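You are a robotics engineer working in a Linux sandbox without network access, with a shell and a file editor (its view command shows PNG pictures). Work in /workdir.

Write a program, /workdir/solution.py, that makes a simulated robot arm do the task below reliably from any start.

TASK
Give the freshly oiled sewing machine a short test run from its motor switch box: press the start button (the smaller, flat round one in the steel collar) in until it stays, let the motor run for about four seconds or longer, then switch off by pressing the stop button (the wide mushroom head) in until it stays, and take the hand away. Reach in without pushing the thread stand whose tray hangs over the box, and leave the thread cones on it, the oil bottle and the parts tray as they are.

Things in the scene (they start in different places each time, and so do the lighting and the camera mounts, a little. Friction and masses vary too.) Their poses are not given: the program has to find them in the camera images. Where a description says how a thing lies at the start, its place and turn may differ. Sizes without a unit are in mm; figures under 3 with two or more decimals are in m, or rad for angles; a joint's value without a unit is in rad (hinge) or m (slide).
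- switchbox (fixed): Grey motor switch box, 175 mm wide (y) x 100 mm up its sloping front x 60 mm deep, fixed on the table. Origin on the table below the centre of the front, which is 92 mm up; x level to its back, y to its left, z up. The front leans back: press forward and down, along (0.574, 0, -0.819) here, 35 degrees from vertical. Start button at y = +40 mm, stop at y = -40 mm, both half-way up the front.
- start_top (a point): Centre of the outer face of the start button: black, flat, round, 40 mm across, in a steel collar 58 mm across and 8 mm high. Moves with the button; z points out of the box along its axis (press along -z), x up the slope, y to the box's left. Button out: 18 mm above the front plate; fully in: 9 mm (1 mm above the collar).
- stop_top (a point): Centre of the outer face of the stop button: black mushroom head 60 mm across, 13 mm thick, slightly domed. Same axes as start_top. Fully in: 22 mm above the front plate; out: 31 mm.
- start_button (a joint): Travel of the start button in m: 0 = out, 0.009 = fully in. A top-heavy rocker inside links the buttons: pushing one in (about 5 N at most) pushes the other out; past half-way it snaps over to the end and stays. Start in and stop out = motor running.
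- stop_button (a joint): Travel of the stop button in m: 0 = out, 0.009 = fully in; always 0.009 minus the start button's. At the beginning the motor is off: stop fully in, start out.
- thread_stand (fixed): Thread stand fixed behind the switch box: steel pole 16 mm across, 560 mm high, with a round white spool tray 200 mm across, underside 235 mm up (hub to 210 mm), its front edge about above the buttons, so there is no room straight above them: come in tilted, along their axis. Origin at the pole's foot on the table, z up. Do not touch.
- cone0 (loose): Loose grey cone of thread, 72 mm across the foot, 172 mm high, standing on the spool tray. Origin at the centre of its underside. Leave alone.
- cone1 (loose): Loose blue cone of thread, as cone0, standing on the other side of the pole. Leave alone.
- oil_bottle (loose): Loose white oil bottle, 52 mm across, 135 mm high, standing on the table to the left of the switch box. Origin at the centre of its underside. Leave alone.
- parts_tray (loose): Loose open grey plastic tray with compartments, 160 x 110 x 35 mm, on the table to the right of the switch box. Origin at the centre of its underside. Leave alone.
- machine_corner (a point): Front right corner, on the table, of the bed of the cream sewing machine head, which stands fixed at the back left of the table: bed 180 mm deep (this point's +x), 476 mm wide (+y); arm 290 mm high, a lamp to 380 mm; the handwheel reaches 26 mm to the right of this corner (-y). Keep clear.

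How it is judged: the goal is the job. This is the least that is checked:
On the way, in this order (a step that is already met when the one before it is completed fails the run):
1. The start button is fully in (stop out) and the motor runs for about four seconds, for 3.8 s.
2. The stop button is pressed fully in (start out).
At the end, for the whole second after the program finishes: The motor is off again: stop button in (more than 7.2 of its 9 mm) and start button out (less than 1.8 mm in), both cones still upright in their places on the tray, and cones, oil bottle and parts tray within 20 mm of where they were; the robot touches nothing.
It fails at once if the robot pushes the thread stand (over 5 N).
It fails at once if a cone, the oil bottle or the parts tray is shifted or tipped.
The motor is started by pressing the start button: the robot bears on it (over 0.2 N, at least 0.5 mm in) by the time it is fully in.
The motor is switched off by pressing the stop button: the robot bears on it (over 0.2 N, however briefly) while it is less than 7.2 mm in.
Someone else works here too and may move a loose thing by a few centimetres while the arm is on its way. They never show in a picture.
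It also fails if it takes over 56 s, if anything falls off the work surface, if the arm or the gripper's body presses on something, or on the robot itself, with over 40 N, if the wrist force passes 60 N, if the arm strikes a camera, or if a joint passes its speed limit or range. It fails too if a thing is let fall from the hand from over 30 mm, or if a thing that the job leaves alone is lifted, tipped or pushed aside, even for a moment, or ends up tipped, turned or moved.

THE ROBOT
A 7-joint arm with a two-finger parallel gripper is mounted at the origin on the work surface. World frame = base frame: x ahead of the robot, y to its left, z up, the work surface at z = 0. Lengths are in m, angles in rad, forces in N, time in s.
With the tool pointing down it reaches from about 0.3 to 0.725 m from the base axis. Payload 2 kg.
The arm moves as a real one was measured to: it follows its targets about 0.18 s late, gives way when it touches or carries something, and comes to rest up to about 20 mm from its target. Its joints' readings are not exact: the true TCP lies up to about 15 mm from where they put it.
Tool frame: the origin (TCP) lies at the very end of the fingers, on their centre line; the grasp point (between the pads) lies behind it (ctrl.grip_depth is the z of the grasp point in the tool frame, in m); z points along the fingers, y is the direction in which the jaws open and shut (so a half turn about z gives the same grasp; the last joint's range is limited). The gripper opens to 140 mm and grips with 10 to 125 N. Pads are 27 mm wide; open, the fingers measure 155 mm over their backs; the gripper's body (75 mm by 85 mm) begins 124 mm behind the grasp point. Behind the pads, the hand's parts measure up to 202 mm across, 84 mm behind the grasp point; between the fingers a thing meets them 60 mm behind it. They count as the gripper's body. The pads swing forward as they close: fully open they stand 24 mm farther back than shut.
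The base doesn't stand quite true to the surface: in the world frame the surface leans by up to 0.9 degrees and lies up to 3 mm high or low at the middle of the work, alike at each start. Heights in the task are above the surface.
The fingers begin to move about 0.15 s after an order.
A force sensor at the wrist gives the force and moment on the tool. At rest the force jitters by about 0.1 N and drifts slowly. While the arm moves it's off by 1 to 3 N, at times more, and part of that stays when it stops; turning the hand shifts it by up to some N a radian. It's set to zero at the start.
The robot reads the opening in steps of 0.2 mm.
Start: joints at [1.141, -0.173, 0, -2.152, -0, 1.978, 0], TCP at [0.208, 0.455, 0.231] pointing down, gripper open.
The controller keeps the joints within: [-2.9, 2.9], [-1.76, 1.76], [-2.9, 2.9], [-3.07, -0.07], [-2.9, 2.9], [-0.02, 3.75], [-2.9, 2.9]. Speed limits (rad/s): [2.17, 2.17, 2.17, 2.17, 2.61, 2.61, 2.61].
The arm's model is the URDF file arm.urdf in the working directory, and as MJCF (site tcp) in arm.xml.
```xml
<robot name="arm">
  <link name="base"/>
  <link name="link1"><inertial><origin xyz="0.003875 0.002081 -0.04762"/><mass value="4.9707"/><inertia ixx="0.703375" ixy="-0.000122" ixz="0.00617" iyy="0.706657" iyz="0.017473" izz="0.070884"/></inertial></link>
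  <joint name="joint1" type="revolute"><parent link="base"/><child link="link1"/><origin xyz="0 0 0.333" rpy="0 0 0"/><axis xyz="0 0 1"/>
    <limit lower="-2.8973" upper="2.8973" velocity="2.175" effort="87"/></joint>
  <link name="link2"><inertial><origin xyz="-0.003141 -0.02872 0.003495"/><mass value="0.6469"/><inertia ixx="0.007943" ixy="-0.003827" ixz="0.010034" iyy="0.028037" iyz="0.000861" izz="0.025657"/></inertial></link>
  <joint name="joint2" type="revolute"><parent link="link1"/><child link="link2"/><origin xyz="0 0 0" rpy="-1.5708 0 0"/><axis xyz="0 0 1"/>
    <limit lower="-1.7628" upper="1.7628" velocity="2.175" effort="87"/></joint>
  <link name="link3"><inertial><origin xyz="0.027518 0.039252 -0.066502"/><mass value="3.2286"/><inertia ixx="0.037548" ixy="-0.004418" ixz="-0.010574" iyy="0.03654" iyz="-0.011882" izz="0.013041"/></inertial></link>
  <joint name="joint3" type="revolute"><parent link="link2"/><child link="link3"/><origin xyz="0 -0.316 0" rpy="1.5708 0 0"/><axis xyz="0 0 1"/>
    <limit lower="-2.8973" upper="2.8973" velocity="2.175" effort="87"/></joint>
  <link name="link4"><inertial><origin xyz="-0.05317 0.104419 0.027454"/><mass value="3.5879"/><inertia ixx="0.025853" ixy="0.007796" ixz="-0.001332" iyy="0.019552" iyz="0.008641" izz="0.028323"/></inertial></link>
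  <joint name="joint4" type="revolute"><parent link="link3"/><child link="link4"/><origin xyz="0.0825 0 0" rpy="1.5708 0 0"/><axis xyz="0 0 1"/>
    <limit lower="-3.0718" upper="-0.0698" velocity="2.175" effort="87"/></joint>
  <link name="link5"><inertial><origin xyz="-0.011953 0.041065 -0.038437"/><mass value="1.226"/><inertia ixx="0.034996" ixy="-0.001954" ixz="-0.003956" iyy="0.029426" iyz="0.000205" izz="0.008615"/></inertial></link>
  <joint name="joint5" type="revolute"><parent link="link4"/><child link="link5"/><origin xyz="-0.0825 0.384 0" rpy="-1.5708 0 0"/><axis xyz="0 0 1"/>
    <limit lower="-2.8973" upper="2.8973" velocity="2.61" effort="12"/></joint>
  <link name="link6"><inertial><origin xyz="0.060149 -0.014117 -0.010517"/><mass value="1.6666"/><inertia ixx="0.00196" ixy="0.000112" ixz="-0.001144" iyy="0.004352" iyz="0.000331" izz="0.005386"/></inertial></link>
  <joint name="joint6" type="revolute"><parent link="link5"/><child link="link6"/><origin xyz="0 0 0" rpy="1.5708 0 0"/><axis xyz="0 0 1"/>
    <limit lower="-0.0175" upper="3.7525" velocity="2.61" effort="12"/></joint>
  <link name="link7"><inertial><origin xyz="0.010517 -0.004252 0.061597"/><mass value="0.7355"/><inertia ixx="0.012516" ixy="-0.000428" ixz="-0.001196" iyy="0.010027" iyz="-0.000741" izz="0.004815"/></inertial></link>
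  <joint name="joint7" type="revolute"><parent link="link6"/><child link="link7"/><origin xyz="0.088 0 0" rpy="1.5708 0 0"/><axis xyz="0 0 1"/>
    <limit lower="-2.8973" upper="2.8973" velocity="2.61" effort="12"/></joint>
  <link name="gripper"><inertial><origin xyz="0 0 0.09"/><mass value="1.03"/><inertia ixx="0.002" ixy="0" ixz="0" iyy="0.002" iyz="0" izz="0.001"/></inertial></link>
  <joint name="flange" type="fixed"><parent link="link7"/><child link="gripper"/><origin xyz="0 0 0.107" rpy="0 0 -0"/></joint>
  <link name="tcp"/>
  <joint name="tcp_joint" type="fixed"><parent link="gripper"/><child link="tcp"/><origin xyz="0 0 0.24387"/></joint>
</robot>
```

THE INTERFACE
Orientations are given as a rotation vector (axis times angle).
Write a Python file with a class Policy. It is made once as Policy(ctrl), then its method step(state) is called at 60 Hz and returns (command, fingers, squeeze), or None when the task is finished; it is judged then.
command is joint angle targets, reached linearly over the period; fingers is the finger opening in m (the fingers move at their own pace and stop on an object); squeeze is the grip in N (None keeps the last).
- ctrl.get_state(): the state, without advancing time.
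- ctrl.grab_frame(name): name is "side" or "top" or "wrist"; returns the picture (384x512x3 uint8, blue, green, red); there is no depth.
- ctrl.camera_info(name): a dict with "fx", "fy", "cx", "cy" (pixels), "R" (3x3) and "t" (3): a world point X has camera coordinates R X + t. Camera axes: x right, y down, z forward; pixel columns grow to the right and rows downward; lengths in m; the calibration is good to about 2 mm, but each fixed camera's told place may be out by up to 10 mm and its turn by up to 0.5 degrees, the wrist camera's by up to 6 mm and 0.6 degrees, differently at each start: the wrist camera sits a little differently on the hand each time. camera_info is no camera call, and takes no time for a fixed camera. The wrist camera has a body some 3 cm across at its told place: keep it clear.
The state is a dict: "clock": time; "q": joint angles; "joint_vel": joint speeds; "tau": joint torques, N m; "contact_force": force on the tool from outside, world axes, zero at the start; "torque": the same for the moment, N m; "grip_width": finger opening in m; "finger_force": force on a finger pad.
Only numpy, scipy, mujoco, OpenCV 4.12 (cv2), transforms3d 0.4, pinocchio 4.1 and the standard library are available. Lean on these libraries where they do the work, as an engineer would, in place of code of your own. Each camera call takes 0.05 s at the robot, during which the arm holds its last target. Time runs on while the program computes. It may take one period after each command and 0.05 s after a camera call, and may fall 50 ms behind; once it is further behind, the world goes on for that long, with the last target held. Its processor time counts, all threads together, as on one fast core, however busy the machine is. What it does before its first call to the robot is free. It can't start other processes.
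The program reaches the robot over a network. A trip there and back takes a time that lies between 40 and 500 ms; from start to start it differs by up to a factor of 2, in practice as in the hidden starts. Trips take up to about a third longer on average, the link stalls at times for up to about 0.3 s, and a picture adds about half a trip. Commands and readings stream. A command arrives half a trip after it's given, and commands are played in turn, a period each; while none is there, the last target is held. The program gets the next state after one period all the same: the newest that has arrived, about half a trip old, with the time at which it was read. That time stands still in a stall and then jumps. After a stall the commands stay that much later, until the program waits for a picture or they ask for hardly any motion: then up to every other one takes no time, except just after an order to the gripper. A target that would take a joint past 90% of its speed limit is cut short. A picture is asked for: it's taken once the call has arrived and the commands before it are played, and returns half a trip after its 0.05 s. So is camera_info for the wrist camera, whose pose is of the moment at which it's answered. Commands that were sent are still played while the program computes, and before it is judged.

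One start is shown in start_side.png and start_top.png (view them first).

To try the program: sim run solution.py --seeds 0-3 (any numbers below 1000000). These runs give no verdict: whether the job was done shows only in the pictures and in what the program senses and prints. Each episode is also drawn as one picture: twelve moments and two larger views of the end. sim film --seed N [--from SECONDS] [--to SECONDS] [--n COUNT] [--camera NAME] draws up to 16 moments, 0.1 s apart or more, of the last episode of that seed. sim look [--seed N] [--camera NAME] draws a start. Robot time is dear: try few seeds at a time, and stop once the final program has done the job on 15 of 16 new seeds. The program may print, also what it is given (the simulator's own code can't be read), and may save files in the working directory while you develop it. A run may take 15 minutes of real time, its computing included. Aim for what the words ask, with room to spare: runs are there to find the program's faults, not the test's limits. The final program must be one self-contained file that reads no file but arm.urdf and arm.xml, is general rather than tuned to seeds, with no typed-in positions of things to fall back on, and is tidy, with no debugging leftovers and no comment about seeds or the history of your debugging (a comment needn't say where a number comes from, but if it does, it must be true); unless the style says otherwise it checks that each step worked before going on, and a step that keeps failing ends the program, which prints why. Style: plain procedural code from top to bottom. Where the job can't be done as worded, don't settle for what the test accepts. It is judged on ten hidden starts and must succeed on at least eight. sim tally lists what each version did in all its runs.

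View /workdir/start_side.png

View /workdir/start_top.png

```bash
cd /workdir; ls -la; cat arm.xml; sim --help; sim run --help; sim look --help; nproc
```

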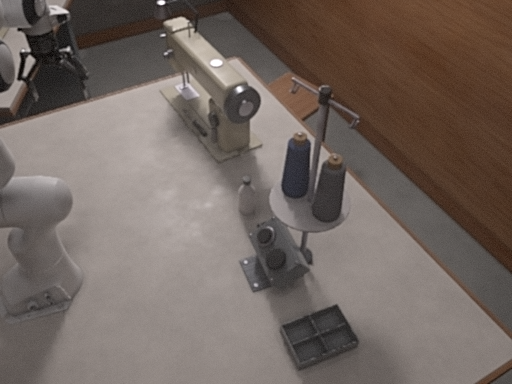

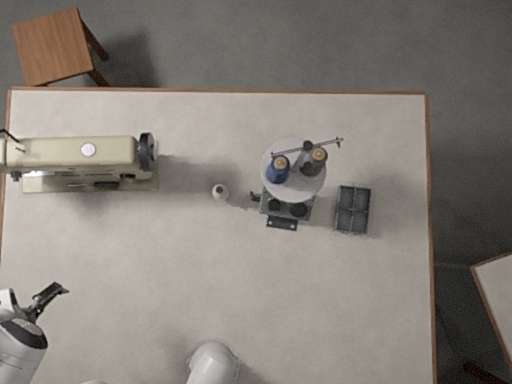

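```text
total 536
drwxr-xr-x  3 agent agent   4096 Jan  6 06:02 .
drwxr-xr-x 23 root  root    4096 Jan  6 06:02 ..
-rw-r--r--  1 agent agent   3564 Jan  1  1970 arm.urdf
-rw-r--r--  1 agent agent   2537 Jan  1  1970 arm.xml
drwxr-xr-x  2 agent agent   4096 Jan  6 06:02 pics
-rw-r--r--  1 agent agent 271820 Jan  1  1970 start_side.png
-rw-r--r--  1 agent agent 253578 Jan  1  1970 start_top.png
<mujoco model="arm">
  <compiler angle="radian" eulerseq="XYZ"/>
  <worldbody>
    <body name="link1" pos="0 0 0.333" euler="0 0 0">
      <joint name="joint1" axis="0 0 1" range="-2.8973 2.8973" armature="0.187"/>
      <inertial pos="0.003875 0.002081 -0.04762" mass="4.9707" fullinertia="0.703375 0.706657 0.070884 -0.000122 0.00617 0.017473"/>
      <body name="link2" pos="0 0 0" euler="-1.5708 0 0">
        <joint name="joint2" axis="0 0 1" range="-1.7628 1.7628" armature="0.0886"/>
        <inertial pos="-0.003141 -0.02872 0.003495" mass="0.6469" fullinertia="0.007943 0.028037 0.025657 -0.003827 0.010034 0.000861"/>
        <body name="link3" pos="0 -0.316 0" euler="1.5708 0 0">
          <joint name="joint3" axis="0 0 1" range="-2.8973 2.8973" armature="0.0942"/>
          <inertial pos="0.027518 0.039252 -0.066502" mass="3.2286" fullinertia="0.037548 0.03654 0.013041 -0.004418 -0.010574 -0.011882"/>
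          <body name="link4" pos="0.0825 0 0" euler="1.5708 0 0">
            <joint name="joint4" axis="0 0 1" range="-3.0718 -0.0698" armature="0.119"/>
            <inertial pos="-0.05317 0.104419 0.027454" mass="3.5879" fullinertia="0.025853 0.019552 0.028323 0.007796 -0.001332 0.008641"/>
            <body name="link5" pos="-0.0825 0.384 0" euler="-1.5708 0 0">
              <joint name="joint5" axis="0 0 1" range="-2.8973 2.8973" armature="0.0706"/>
              <inertial pos="-0.011953 0.041065 -0.038437" mass="1.226" fullinertia="0.034996 0.029426 0.008615 -0.001954 -0.003956 0.000205"/>
              <body name="link6" pos="0 0 0" euler="1.5708 0 0">
                <joint name="joint6" axis="0 0 1" range="-0.0175 3.7525" armature="0.0382"/>
                <inertial pos="0.060149 -0.014117 -0.010517" mass="1.6666" fullinertia="0.00196 0.004352 0.005386 0.000112 -0.001144 0.000331"/>
                <body name="link7" pos="0.088 0 0" euler="1.5708 0 0">
                  <joint name="joint7" axis="0 0 1" range="-2.8973 2.8973" armature="0.0348"/>
                  <inertial pos="0.010517 -0.004252 0.061597" mass="0.7355" fullinertia="0.012516 0.010027 0.004815 -0.000428 -0.001196 -0.000741"/>
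                  <body name="gripper" pos="0 0 0.107" euler="0 0 -0">
                    <inertial pos="0 0 0.090" mass="1.03" diaginertia="0.002 0.002 0.001"/>
                    <site name="tcp" pos="0 0 0.24387"/>
                  </body>
                </body>
              </body>
            </body>
          </body>
        </body>
      </body>
    </body>
  </worldbody>
</mujoco>usage: sim [-h] {run,look,film,tally} ...

positional arguments:
  {run,look,film,tally}

options:
  -h, --help            show this help message and exit
usage: sim run [-h] [--seeds SEEDS] [--film] program

positional arguments:
  program

options:
  -h, --help     show this help message and exit
  --seeds SEEDS
  --film
usage: sim look [-h] [--seed SEED] [--camera CAMERA]

options:
  -h, --help       show this help message and exit
  --seed SEED
  --camera CAMERA
4
```

```bash
cd /workdir; for s in 1 2 3 4 5 6; do sim look --seed $s; done; sim look --seed 1 --camera wrist; ls pics; sim film --help
```

```text
picture: /workdir/pics/look_1.png
picture: /workdir/pics/look_2.png
picture: /workdir/pics/look_3.png
picture: /workdir/pics/look_4.png
picture: /workdir/pics/look_5.png
picture: /workdir/pics/look_6.png
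picture: /workdir/pics/look_7.png
look_1.png
look_2.png
look_3.png
look_4.png
look_5.png
look_6.png
look_7.png
usage: sim film [-h] [--seed SEED] [--from START] [--to STOP] [--n N]
                [--camera CAMERA]

options:
  -h, --help       show this help message and exit
  --seed SEED
  --from START
  --to STOP
  --n N
  --camera CAMERA
```

```bash
cd /workdir; python -c "
import cv2,numpy as np
ims=[cv2.imread(f'pics/look_{i}.png') for i in range(1,8)]
print([i.shape for i in ims])
cv2.imwrite('m.png',np.vstack([np.hstack(ims[0:2]),np.hstack(ims[2:4]),np.hstack(ims[4:6])]))"
```

View /workdir/m.png

View /workdir/pics/look_7.png

```text
[(384, 512, 3), (384, 512, 3), (384, 512, 3), (384, 512, 3), (384, 512, 3), (384, 512, 3), (384, 512, 3)]
```

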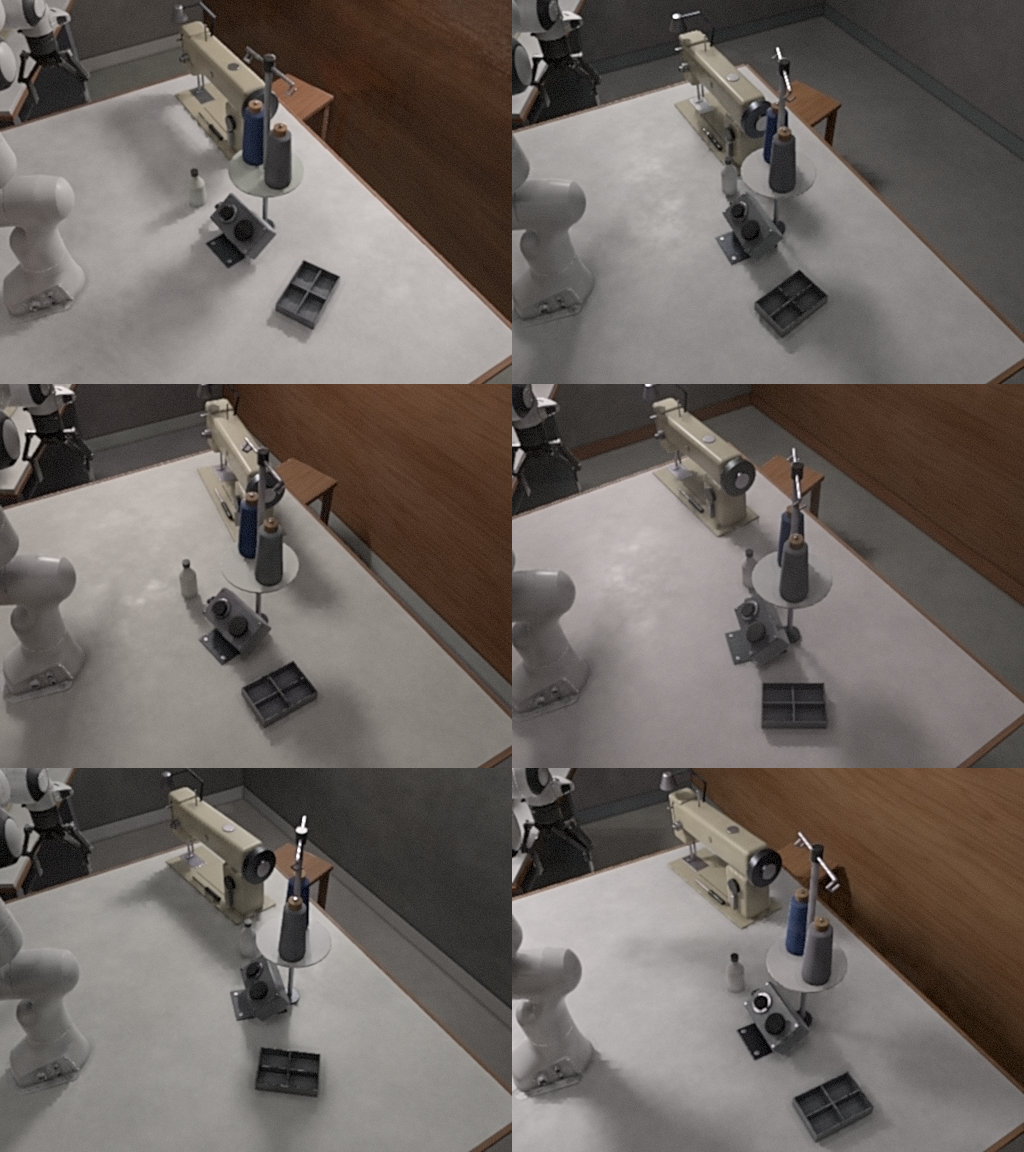

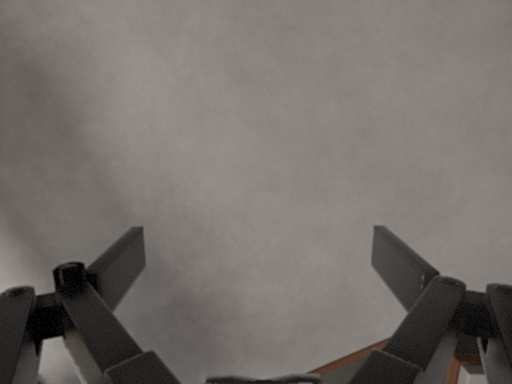

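```bash
cd /workdir; mkdir -p d; cat > probe.py <<'E'
import numpy as np, cv2, pickle, os, time
class Policy:
    def __init__(s,ctrl):
        s.c=ctrl; s.n=0
        st=ctrl.get_state(); s.q=np.array(st['q'])
        D={'st':st}
        for n in ['side','top','wrist']:
            D[n]=(ctrl.grab_frame(n),ctrl.camera_info(n))
            print(n,D[n][1],ctrl.get_state()['clock'])
        print(st,ctrl.grip_depth,[a for a in dir(ctrl) if a[0]!='_'])
        pickle.dump(D,open('d/p%d.pkl'%len(os.listdir('d')),'wb'))
    def step(s,st): return None
E
sim run probe.py --seeds 0-3; ls d pics
```

```bash
cd /workdir; for s in 1 2 3 4 5 6 7 8 9 10 11 12; do sim look --seed $s --camera top; done
```

```text
seed 0: ran (2.04 s)
  peaks (forces smoothed over 0.04 s; joint_speed as a share of its limit): {'wrist_N': 0.03, 'joint_speed': 0.0}
  printed:
    side {'fx': 488.8748194271251, 'fy': 488.8748194271251, 'cx': 250.84762638757482, 'cy': 200.19927103017216, 'R': array([[ 0.8484299 , -0.52869947, -0.02536882],
           [-0.40573545, -0.61882847, -0.67262922],
           [ 0.33991976,  0.58097177, -0.7395447 ]]), 't': array([-0.52561122,  0.23515778,  1.32374841])} 0.15
    top {'fx': 446.1130653380183, 'fy': 446.1130653380183, 'cx': 249.4232947910509, 'cy': 200.64005986493956, 'R': array([[ 0.0082037 , -0.99996447, -0.00193637],
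           [-0.99557619, -0.00798641, -0.09361768],
           [ 0.09359889,  0.00269581, -0.99560634]]), 't': array([-0.14058327,  0.55292848,  1.53872282])} 0.3667
    wrist {'fx': 341.5543150888365, 'fy': 341.5543150888365, 'cx': 254.98371550784486, 'cy': 194.1906476534869, 'R': array([[-9.09427274e-01,  4.15862823e-01, -3.81543696e-04],
           [ 4.04996673e-01,  8.85872313e-01,  2.26291716e-01],
           [ 9.44443106e-02,  2.05641334e-01, -9.74059502e-01]]), 't': array([ 0.00496155, -0.51315009,  0.34639672])} 0.6917
    {'clock': 0.0, 'q': array([ 1.14099401e+00, -1.73214573e-01,  1.16483670e-05, -2.15411939e+00,
           -9.14477015e-08,  1.97817650e+00,  1.15592538e-05]), 'joint_vel': array([-0.00346162, -0.00148916, -0.00288201, -0.00019698,  0.00144185,
            0.00476459,  0.0006703 ]), 'tau': array([ -0.37879714, -25.72540526,  -0.51644682,  24.20779607,
             0.63646443,   2.62517003,   0.08073122]), 'contact_force': array([0., 0., 0.]), 'torque': array([-0.00211202, -0.00136613, -0.00317681]), 'finger_force': 0.0, 'grip_width': 0.140007} -0.0188 ['PlanningError', 'camera_info', 'get_state', 'grab_frame', 'grip_depth']
seed 1: ran (1.8 s)
  peaks (forces smoothed over 0.04 s; joint_speed as a share of its limit): {'wrist_N': 0.03, 'joint_speed': 0.0}
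  printed:
    side {'fx': 488.8748194271251, 'fy': 488.8748194271251, 'cx': 250.84762638757482, 'cy': 200.19927103017216, 'R': array([[ 0.86829476, -0.49572873, -0.01781131],
           [-0.37641479, -0.63507457, -0.6745311 ],
           [ 0.32307293,  0.59239626, -0.73803154]]), 't': array([-0.52210722,  0.22167272,  1.32741997])} 0.1083
    top {'fx': 446.1130653380183, 'fy': 446.1130653380183, 'cx': 249.4232947910509, 'cy': 200.64005986493956, 'R': array([[ 0.01462921, -0.99977104,  0.01561575],
           [-0.99514114, -0.01607868, -0.09713691],
           [ 0.09736575, -0.01411884, -0.99514852]]), 't': array([-0.14833746,  0.54966486,  1.51390735])} 0.2667
    wrist {'fx': 341.5543150888365, 'fy': 341.5543150888365, 'cx': 254.98371550784486, 'cy': 194.1906476534869, 'R': array([[-9.09427129e-01,  4.15863141e-01, -3.81487072e-04],
           [ 4.04997009e-01,  8.85872198e-01,  2.26291561e-01],
           [ 9.44442679e-02,  2.05641183e-01, -9.74059538e-01]]), 't': array([ 0.00496456, -0.5131478 ,  0.34638933])} 0.4667
    {'clock': 0.0, 'q': array([ 1.14100136e+00, -1.73207832e-01,  1.39177454e-06, -2.15412671e+00,
            1.98612614e-06,  1.97819596e+00, -2.97757831e-06]), 'joint_vel': array([-0.0029632 , -0.00022336,  0.0036208 ,  0.00275162,  0.00186969,
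            0.00217742,  0.00164679]), 'tau': array([ -0.36948212, -25.65609263,  -0.48312571,  24.29030502,
             0.69820725,   2.65179094,   0.07964597]), 'contact_force': array([0., 0., 0.]), 'torque': array([ 0.0031349 , -0.00717252,  0.00212206]), 'finger_force': 0.0, 'grip_width': 0.140007} -0.0188 ['PlanningError', 'camera_info', 'get_state', 'grab_frame', 'grip_depth']
seed 2: ran (2.0 s)
  peaks (forces smoothed over 0.04 s; joint_speed as a share of its limit): {'wrist_N': 0.03, 'joint_speed': 0.0}
  printed:
    side {'fx': 488.8748194271251, 'fy': 488.8748194271251, 'cx': 250.84762638757482, 'cy': 200.19927103017216, 'R': array([[ 0.86741019, -0.49753207,  0.00783607],
           [-0.35659597, -0.63252767, -0.68756677],
           [ 0.34704305,  0.59360811, -0.72607888]]), 't': array([-0.53383316,  0.24617532,  1.31594717])} 0.225
    top {'fx': 446.1130653380183, 'fy': 446.1130653380183, 'cx': 249.4232947910509, 'cy': 200.64005986493956, 'R': array([[ 0.00141502, -0.99962173, -0.02746611],
           [-0.99559503,  0.00116662, -0.09375061],
           [ 0.09374719,  0.02747778, -0.99521678]]), 't': array([-0.1061211 ,  0.54854875,  1.52671221])} 0.4
    wrist {'fx': 341.5543150888365, 'fy': 341.5543150888365, 'cx': 254.98371550784486, 'cy': 194.1906476534869, 'R': array([[-9.09427173e-01,  4.15863045e-01, -3.81449837e-04],
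           [ 4.04996927e-01,  8.85872244e-01,  2.26291529e-01],
           [ 9.44442000e-02,  2.05641179e-01, -9.74059546e-01]]), 't': array([ 0.0049756 , -0.51313627,  0.34637942])} 0.6667
    {'clock': 0.0, 'q': array([ 1.14101126e+00, -1.73207581e-01,  6.12193227e-06, -2.15412008e+00,
           -6.01546260e-06,  1.97820186e+00,  1.92379822e-06]), 'joint_vel': array([ 0.00207149,  0.00113655,  0.00198336, -0.00268182,  0.00144894,
            0.0004383 ,  0.0005932 ]), 'tau': array([-3.80047571e-01, -2.57197138e+01, -5.86718935e-01,  2.42070400e+01,
            6.55453366e-01,  2.62987418e+00,  5.75863033e-03]), 'contact_force': array([0., 0., 0.]), 'torque': array([ 0.00078951,  0.00411895, -0.00224333]), 'finger_force': 0.0, 'grip_width': 0.140007} -0.0188 ['PlanningError', 'camera_info', 'get_state', 'grab_frame', 'grip_depth']
seed 3: ran (2.02 s)
  peaks (forces smoothed over 0.04 s; joint_speed as a share of its limit): {'wrist_N': 0.03, 'joint_speed': 0.0}
  printed:
    side {'fx': 488.8748194271251, 'fy': 488.8748194271251, 'cx': 250.84762638757482, 'cy': 200.19927103017216, 'R': array([[ 0.87684024, -0.48077757,  0.0020293 ],
           [-0.35501548, -0.65031062, -0.67161009],
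           [ 0.32421474,  0.58817432, -0.740902  ]]), 't': array([-0.5240238 ,  0.21275826,  1.31508291])} 0.1583
    top {'fx': 446.1130653380183, 'fy': 446.1130653380183, 'cx': 249.4232947910509, 'cy': 200.64005986493956, 'R': array([[ 0.01505075, -0.99988345, -0.0025603 ],
           [-0.99801113, -0.01486571, -0.06125998],
           [ 0.06121478,  0.00347722, -0.99811856]]), 't': array([-0.15437672,  0.52686822,  1.57070104])} 0.3417
    wrist {'fx': 341.5543150888365, 'fy': 341.5543150888365, 'cx': 254.98371550784486, 'cy': 194.1906476534869, 'R': array([[-9.09427274e-01,  4.15862823e-01, -3.81543696e-04],
           [ 4.04996673e-01,  8.85872313e-01,  2.26291716e-01],
           [ 9.44443106e-02,  2.05641334e-01, -9.74059502e-01]]), 't': array([ 0.00496604, -0.51314513,  0.34639355])} 0.675
    {'clock': 0.0, 'q': array([ 1.14100413e+00, -1.73208904e-01, -1.22376207e-06, -2.15412092e+00,
            1.18845884e-05,  1.97819208e+00,  4.24290138e-06]), 'joint_vel': array([ 0.00029235,  0.00180924, -0.00073186, -0.00188823, -0.00020237,
           -0.0024836 ,  0.00014872]), 'tau': array([ -0.30967717, -25.69011488,  -0.55053157,  24.14374007,
             0.65365136,   2.67010498,   0.09411181]), 'contact_force': array([0., 0., 0.]), 'torque': array([-0.00208641, -0.00290049, -0.00443536]), 'finger_force': 0.0, 'grip_width': 0.140007} -0.0188 ['PlanningError', 'camera_info', 'get_state', 'grab_frame', 'grip_depth']
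4 run
d:
p0.pkl
p1.pkl
p2.pkl
p3.pkl

pics:
look_1.png
look_2.png
look_3.png
look_4.png
look_5.png
look_6.png
look_7.png
```

```text
picture: /workdir/pics/look_8.png
picture: /workdir/pics/look_9.png
picture: /workdir/pics/look_10.png
picture: /workdir/pics/look_11.png
picture: /workdir/pics/look_12.png
picture: /workdir/pics/look_13.png
picture: /workdir/pics/look_14.png
picture: /workdir/pics/look_15.png
picture: /workdir/pics/look_16.png
picture: /workdir/pics/look_17.png
picture: /workdir/pics/look_18.png
picture: /workdir/pics/look_19.png
```

```bash
cd /workdir; python -c "
import cv2,numpy as np,pickle,mujoco
ims=[cv2.resize(cv2.imread(f'pics/look_{i}.png')[90:290,150:400],None,fx=1.6,fy=1.6,interpolation=cv2.INTER_CUBIC) for i in range(8,20)]
cv2.imwrite('m.png',np.vstack([np.hstack(ims[i:i+4]) for i in (0,4,8)]))
D=pickle.load(open('d/p0.pkl','rb'))
m=mujoco.MjModel.from_xml_path('arm.xml');d=mujoco.MjData(m);d.qpos[:]=D['st']['q'];mujoco.mj_kinematics(m,d)
p=d.site_xpos[0];R=d.site_xmat[0].reshape(3,3);print(p,R)
for n in ['side','top','wrist']:
  c=D[n][1];C=-c['R'].T@c['t'];print(n,C)
print(R.T@(C-p),R.T@c['R'].T)
"
```

View /workdir/m.png

```text
[0.20787619 0.45353008 0.22993391] [[ 4.16688442e-01  9.09048634e-01 -1.15003394e-03]
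 [ 9.09045293e-01 -4.16690029e-01 -2.46490649e-03]
 [-2.71992756e-03 -1.83348941e-05 -9.99996301e-01]]
side [ 0.10864837 -0.88707793  1.11830155]
top [ 0.43199371 -0.15198813  1.59962655]
wrist [0.17962342 0.38128304 0.45353032]
[-0.0780566   0.00441738 -0.22338501] [[-9.08655227e-04  9.73439991e-01  2.28940511e-01]
 [-9.99999506e-01 -9.76636275e-04  1.83637348e-04]
 [ 4.02351546e-04 -2.28940231e-01  9.73440398e-01]]
```

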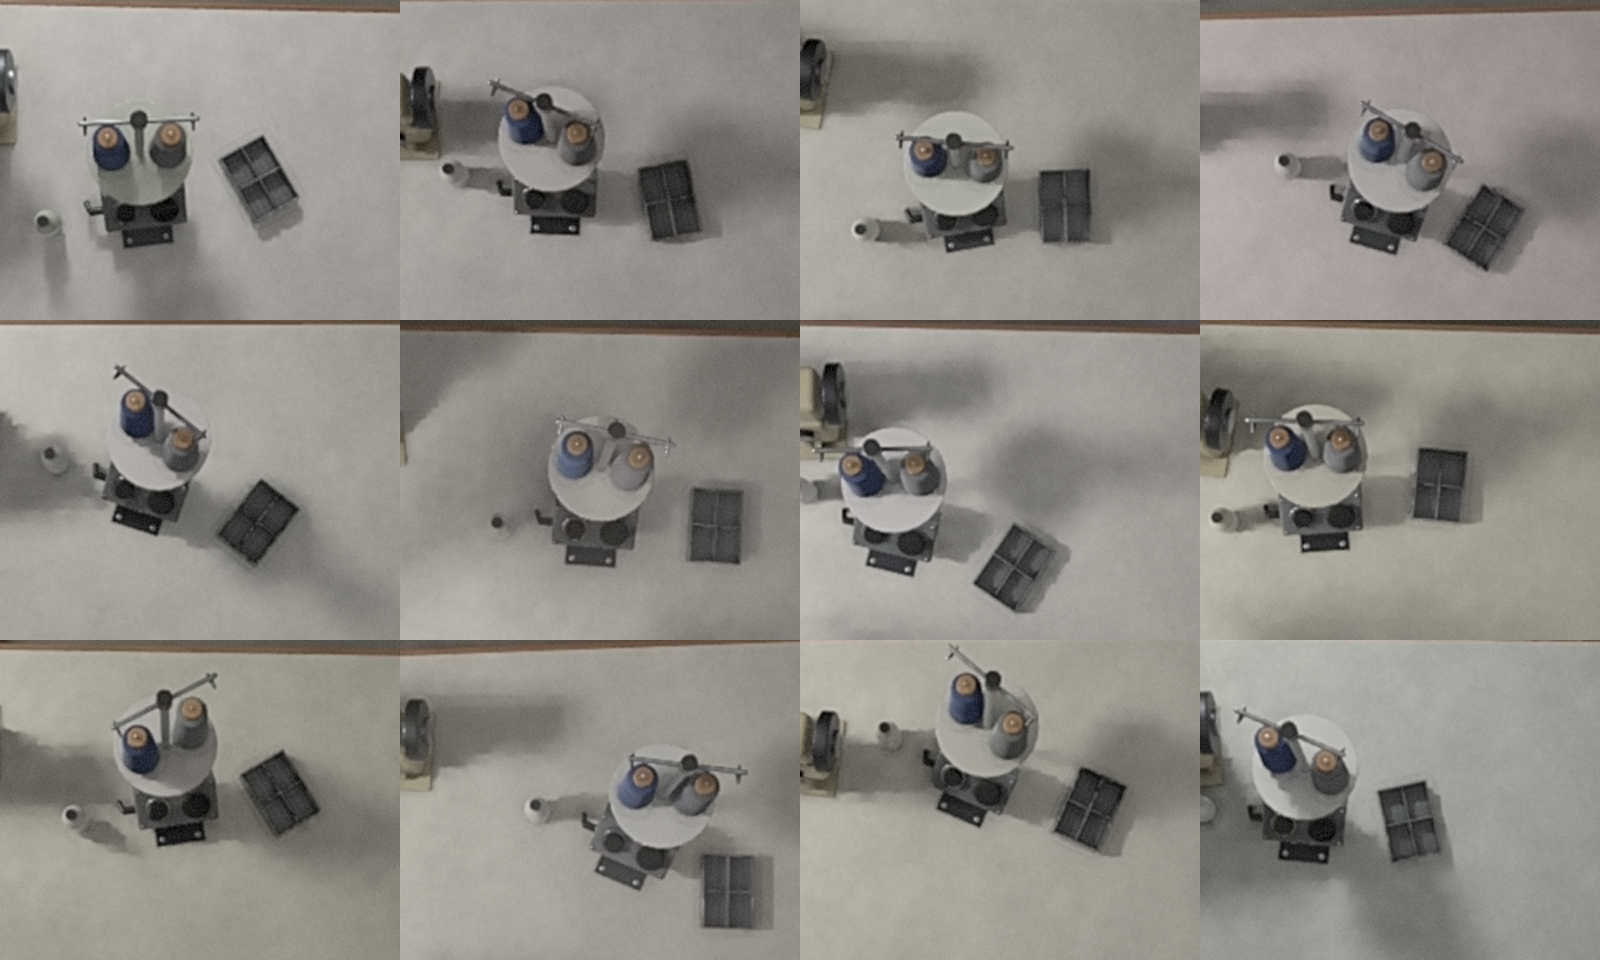

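```bash
cd /workdir; python -c "
import cv2,numpy as np,pickle
rows=[]
for n,cs in (('side',[(275,255),(242,230),(238,232),(235,240)]),('top',[(287,208),(242,222),(246,215),(252,225)])):
  r=[]
  for i,(u,v) in enumerate(cs):
    im=pickle.load(open(f'd/p{i}.pkl','rb'))[n][0][v-50:v+50,u-50:u+50]
    r.append(cv2.resize(((im/255.)**.6*255).astype('uint8'),None,fx=4,fy=4,interpolation=cv2.INTER_CUBIC))
  rows.append(np.hstack(r))
cv2.imwrite('m.png',np.vstack(rows))
"
```

View /workdir/m.png

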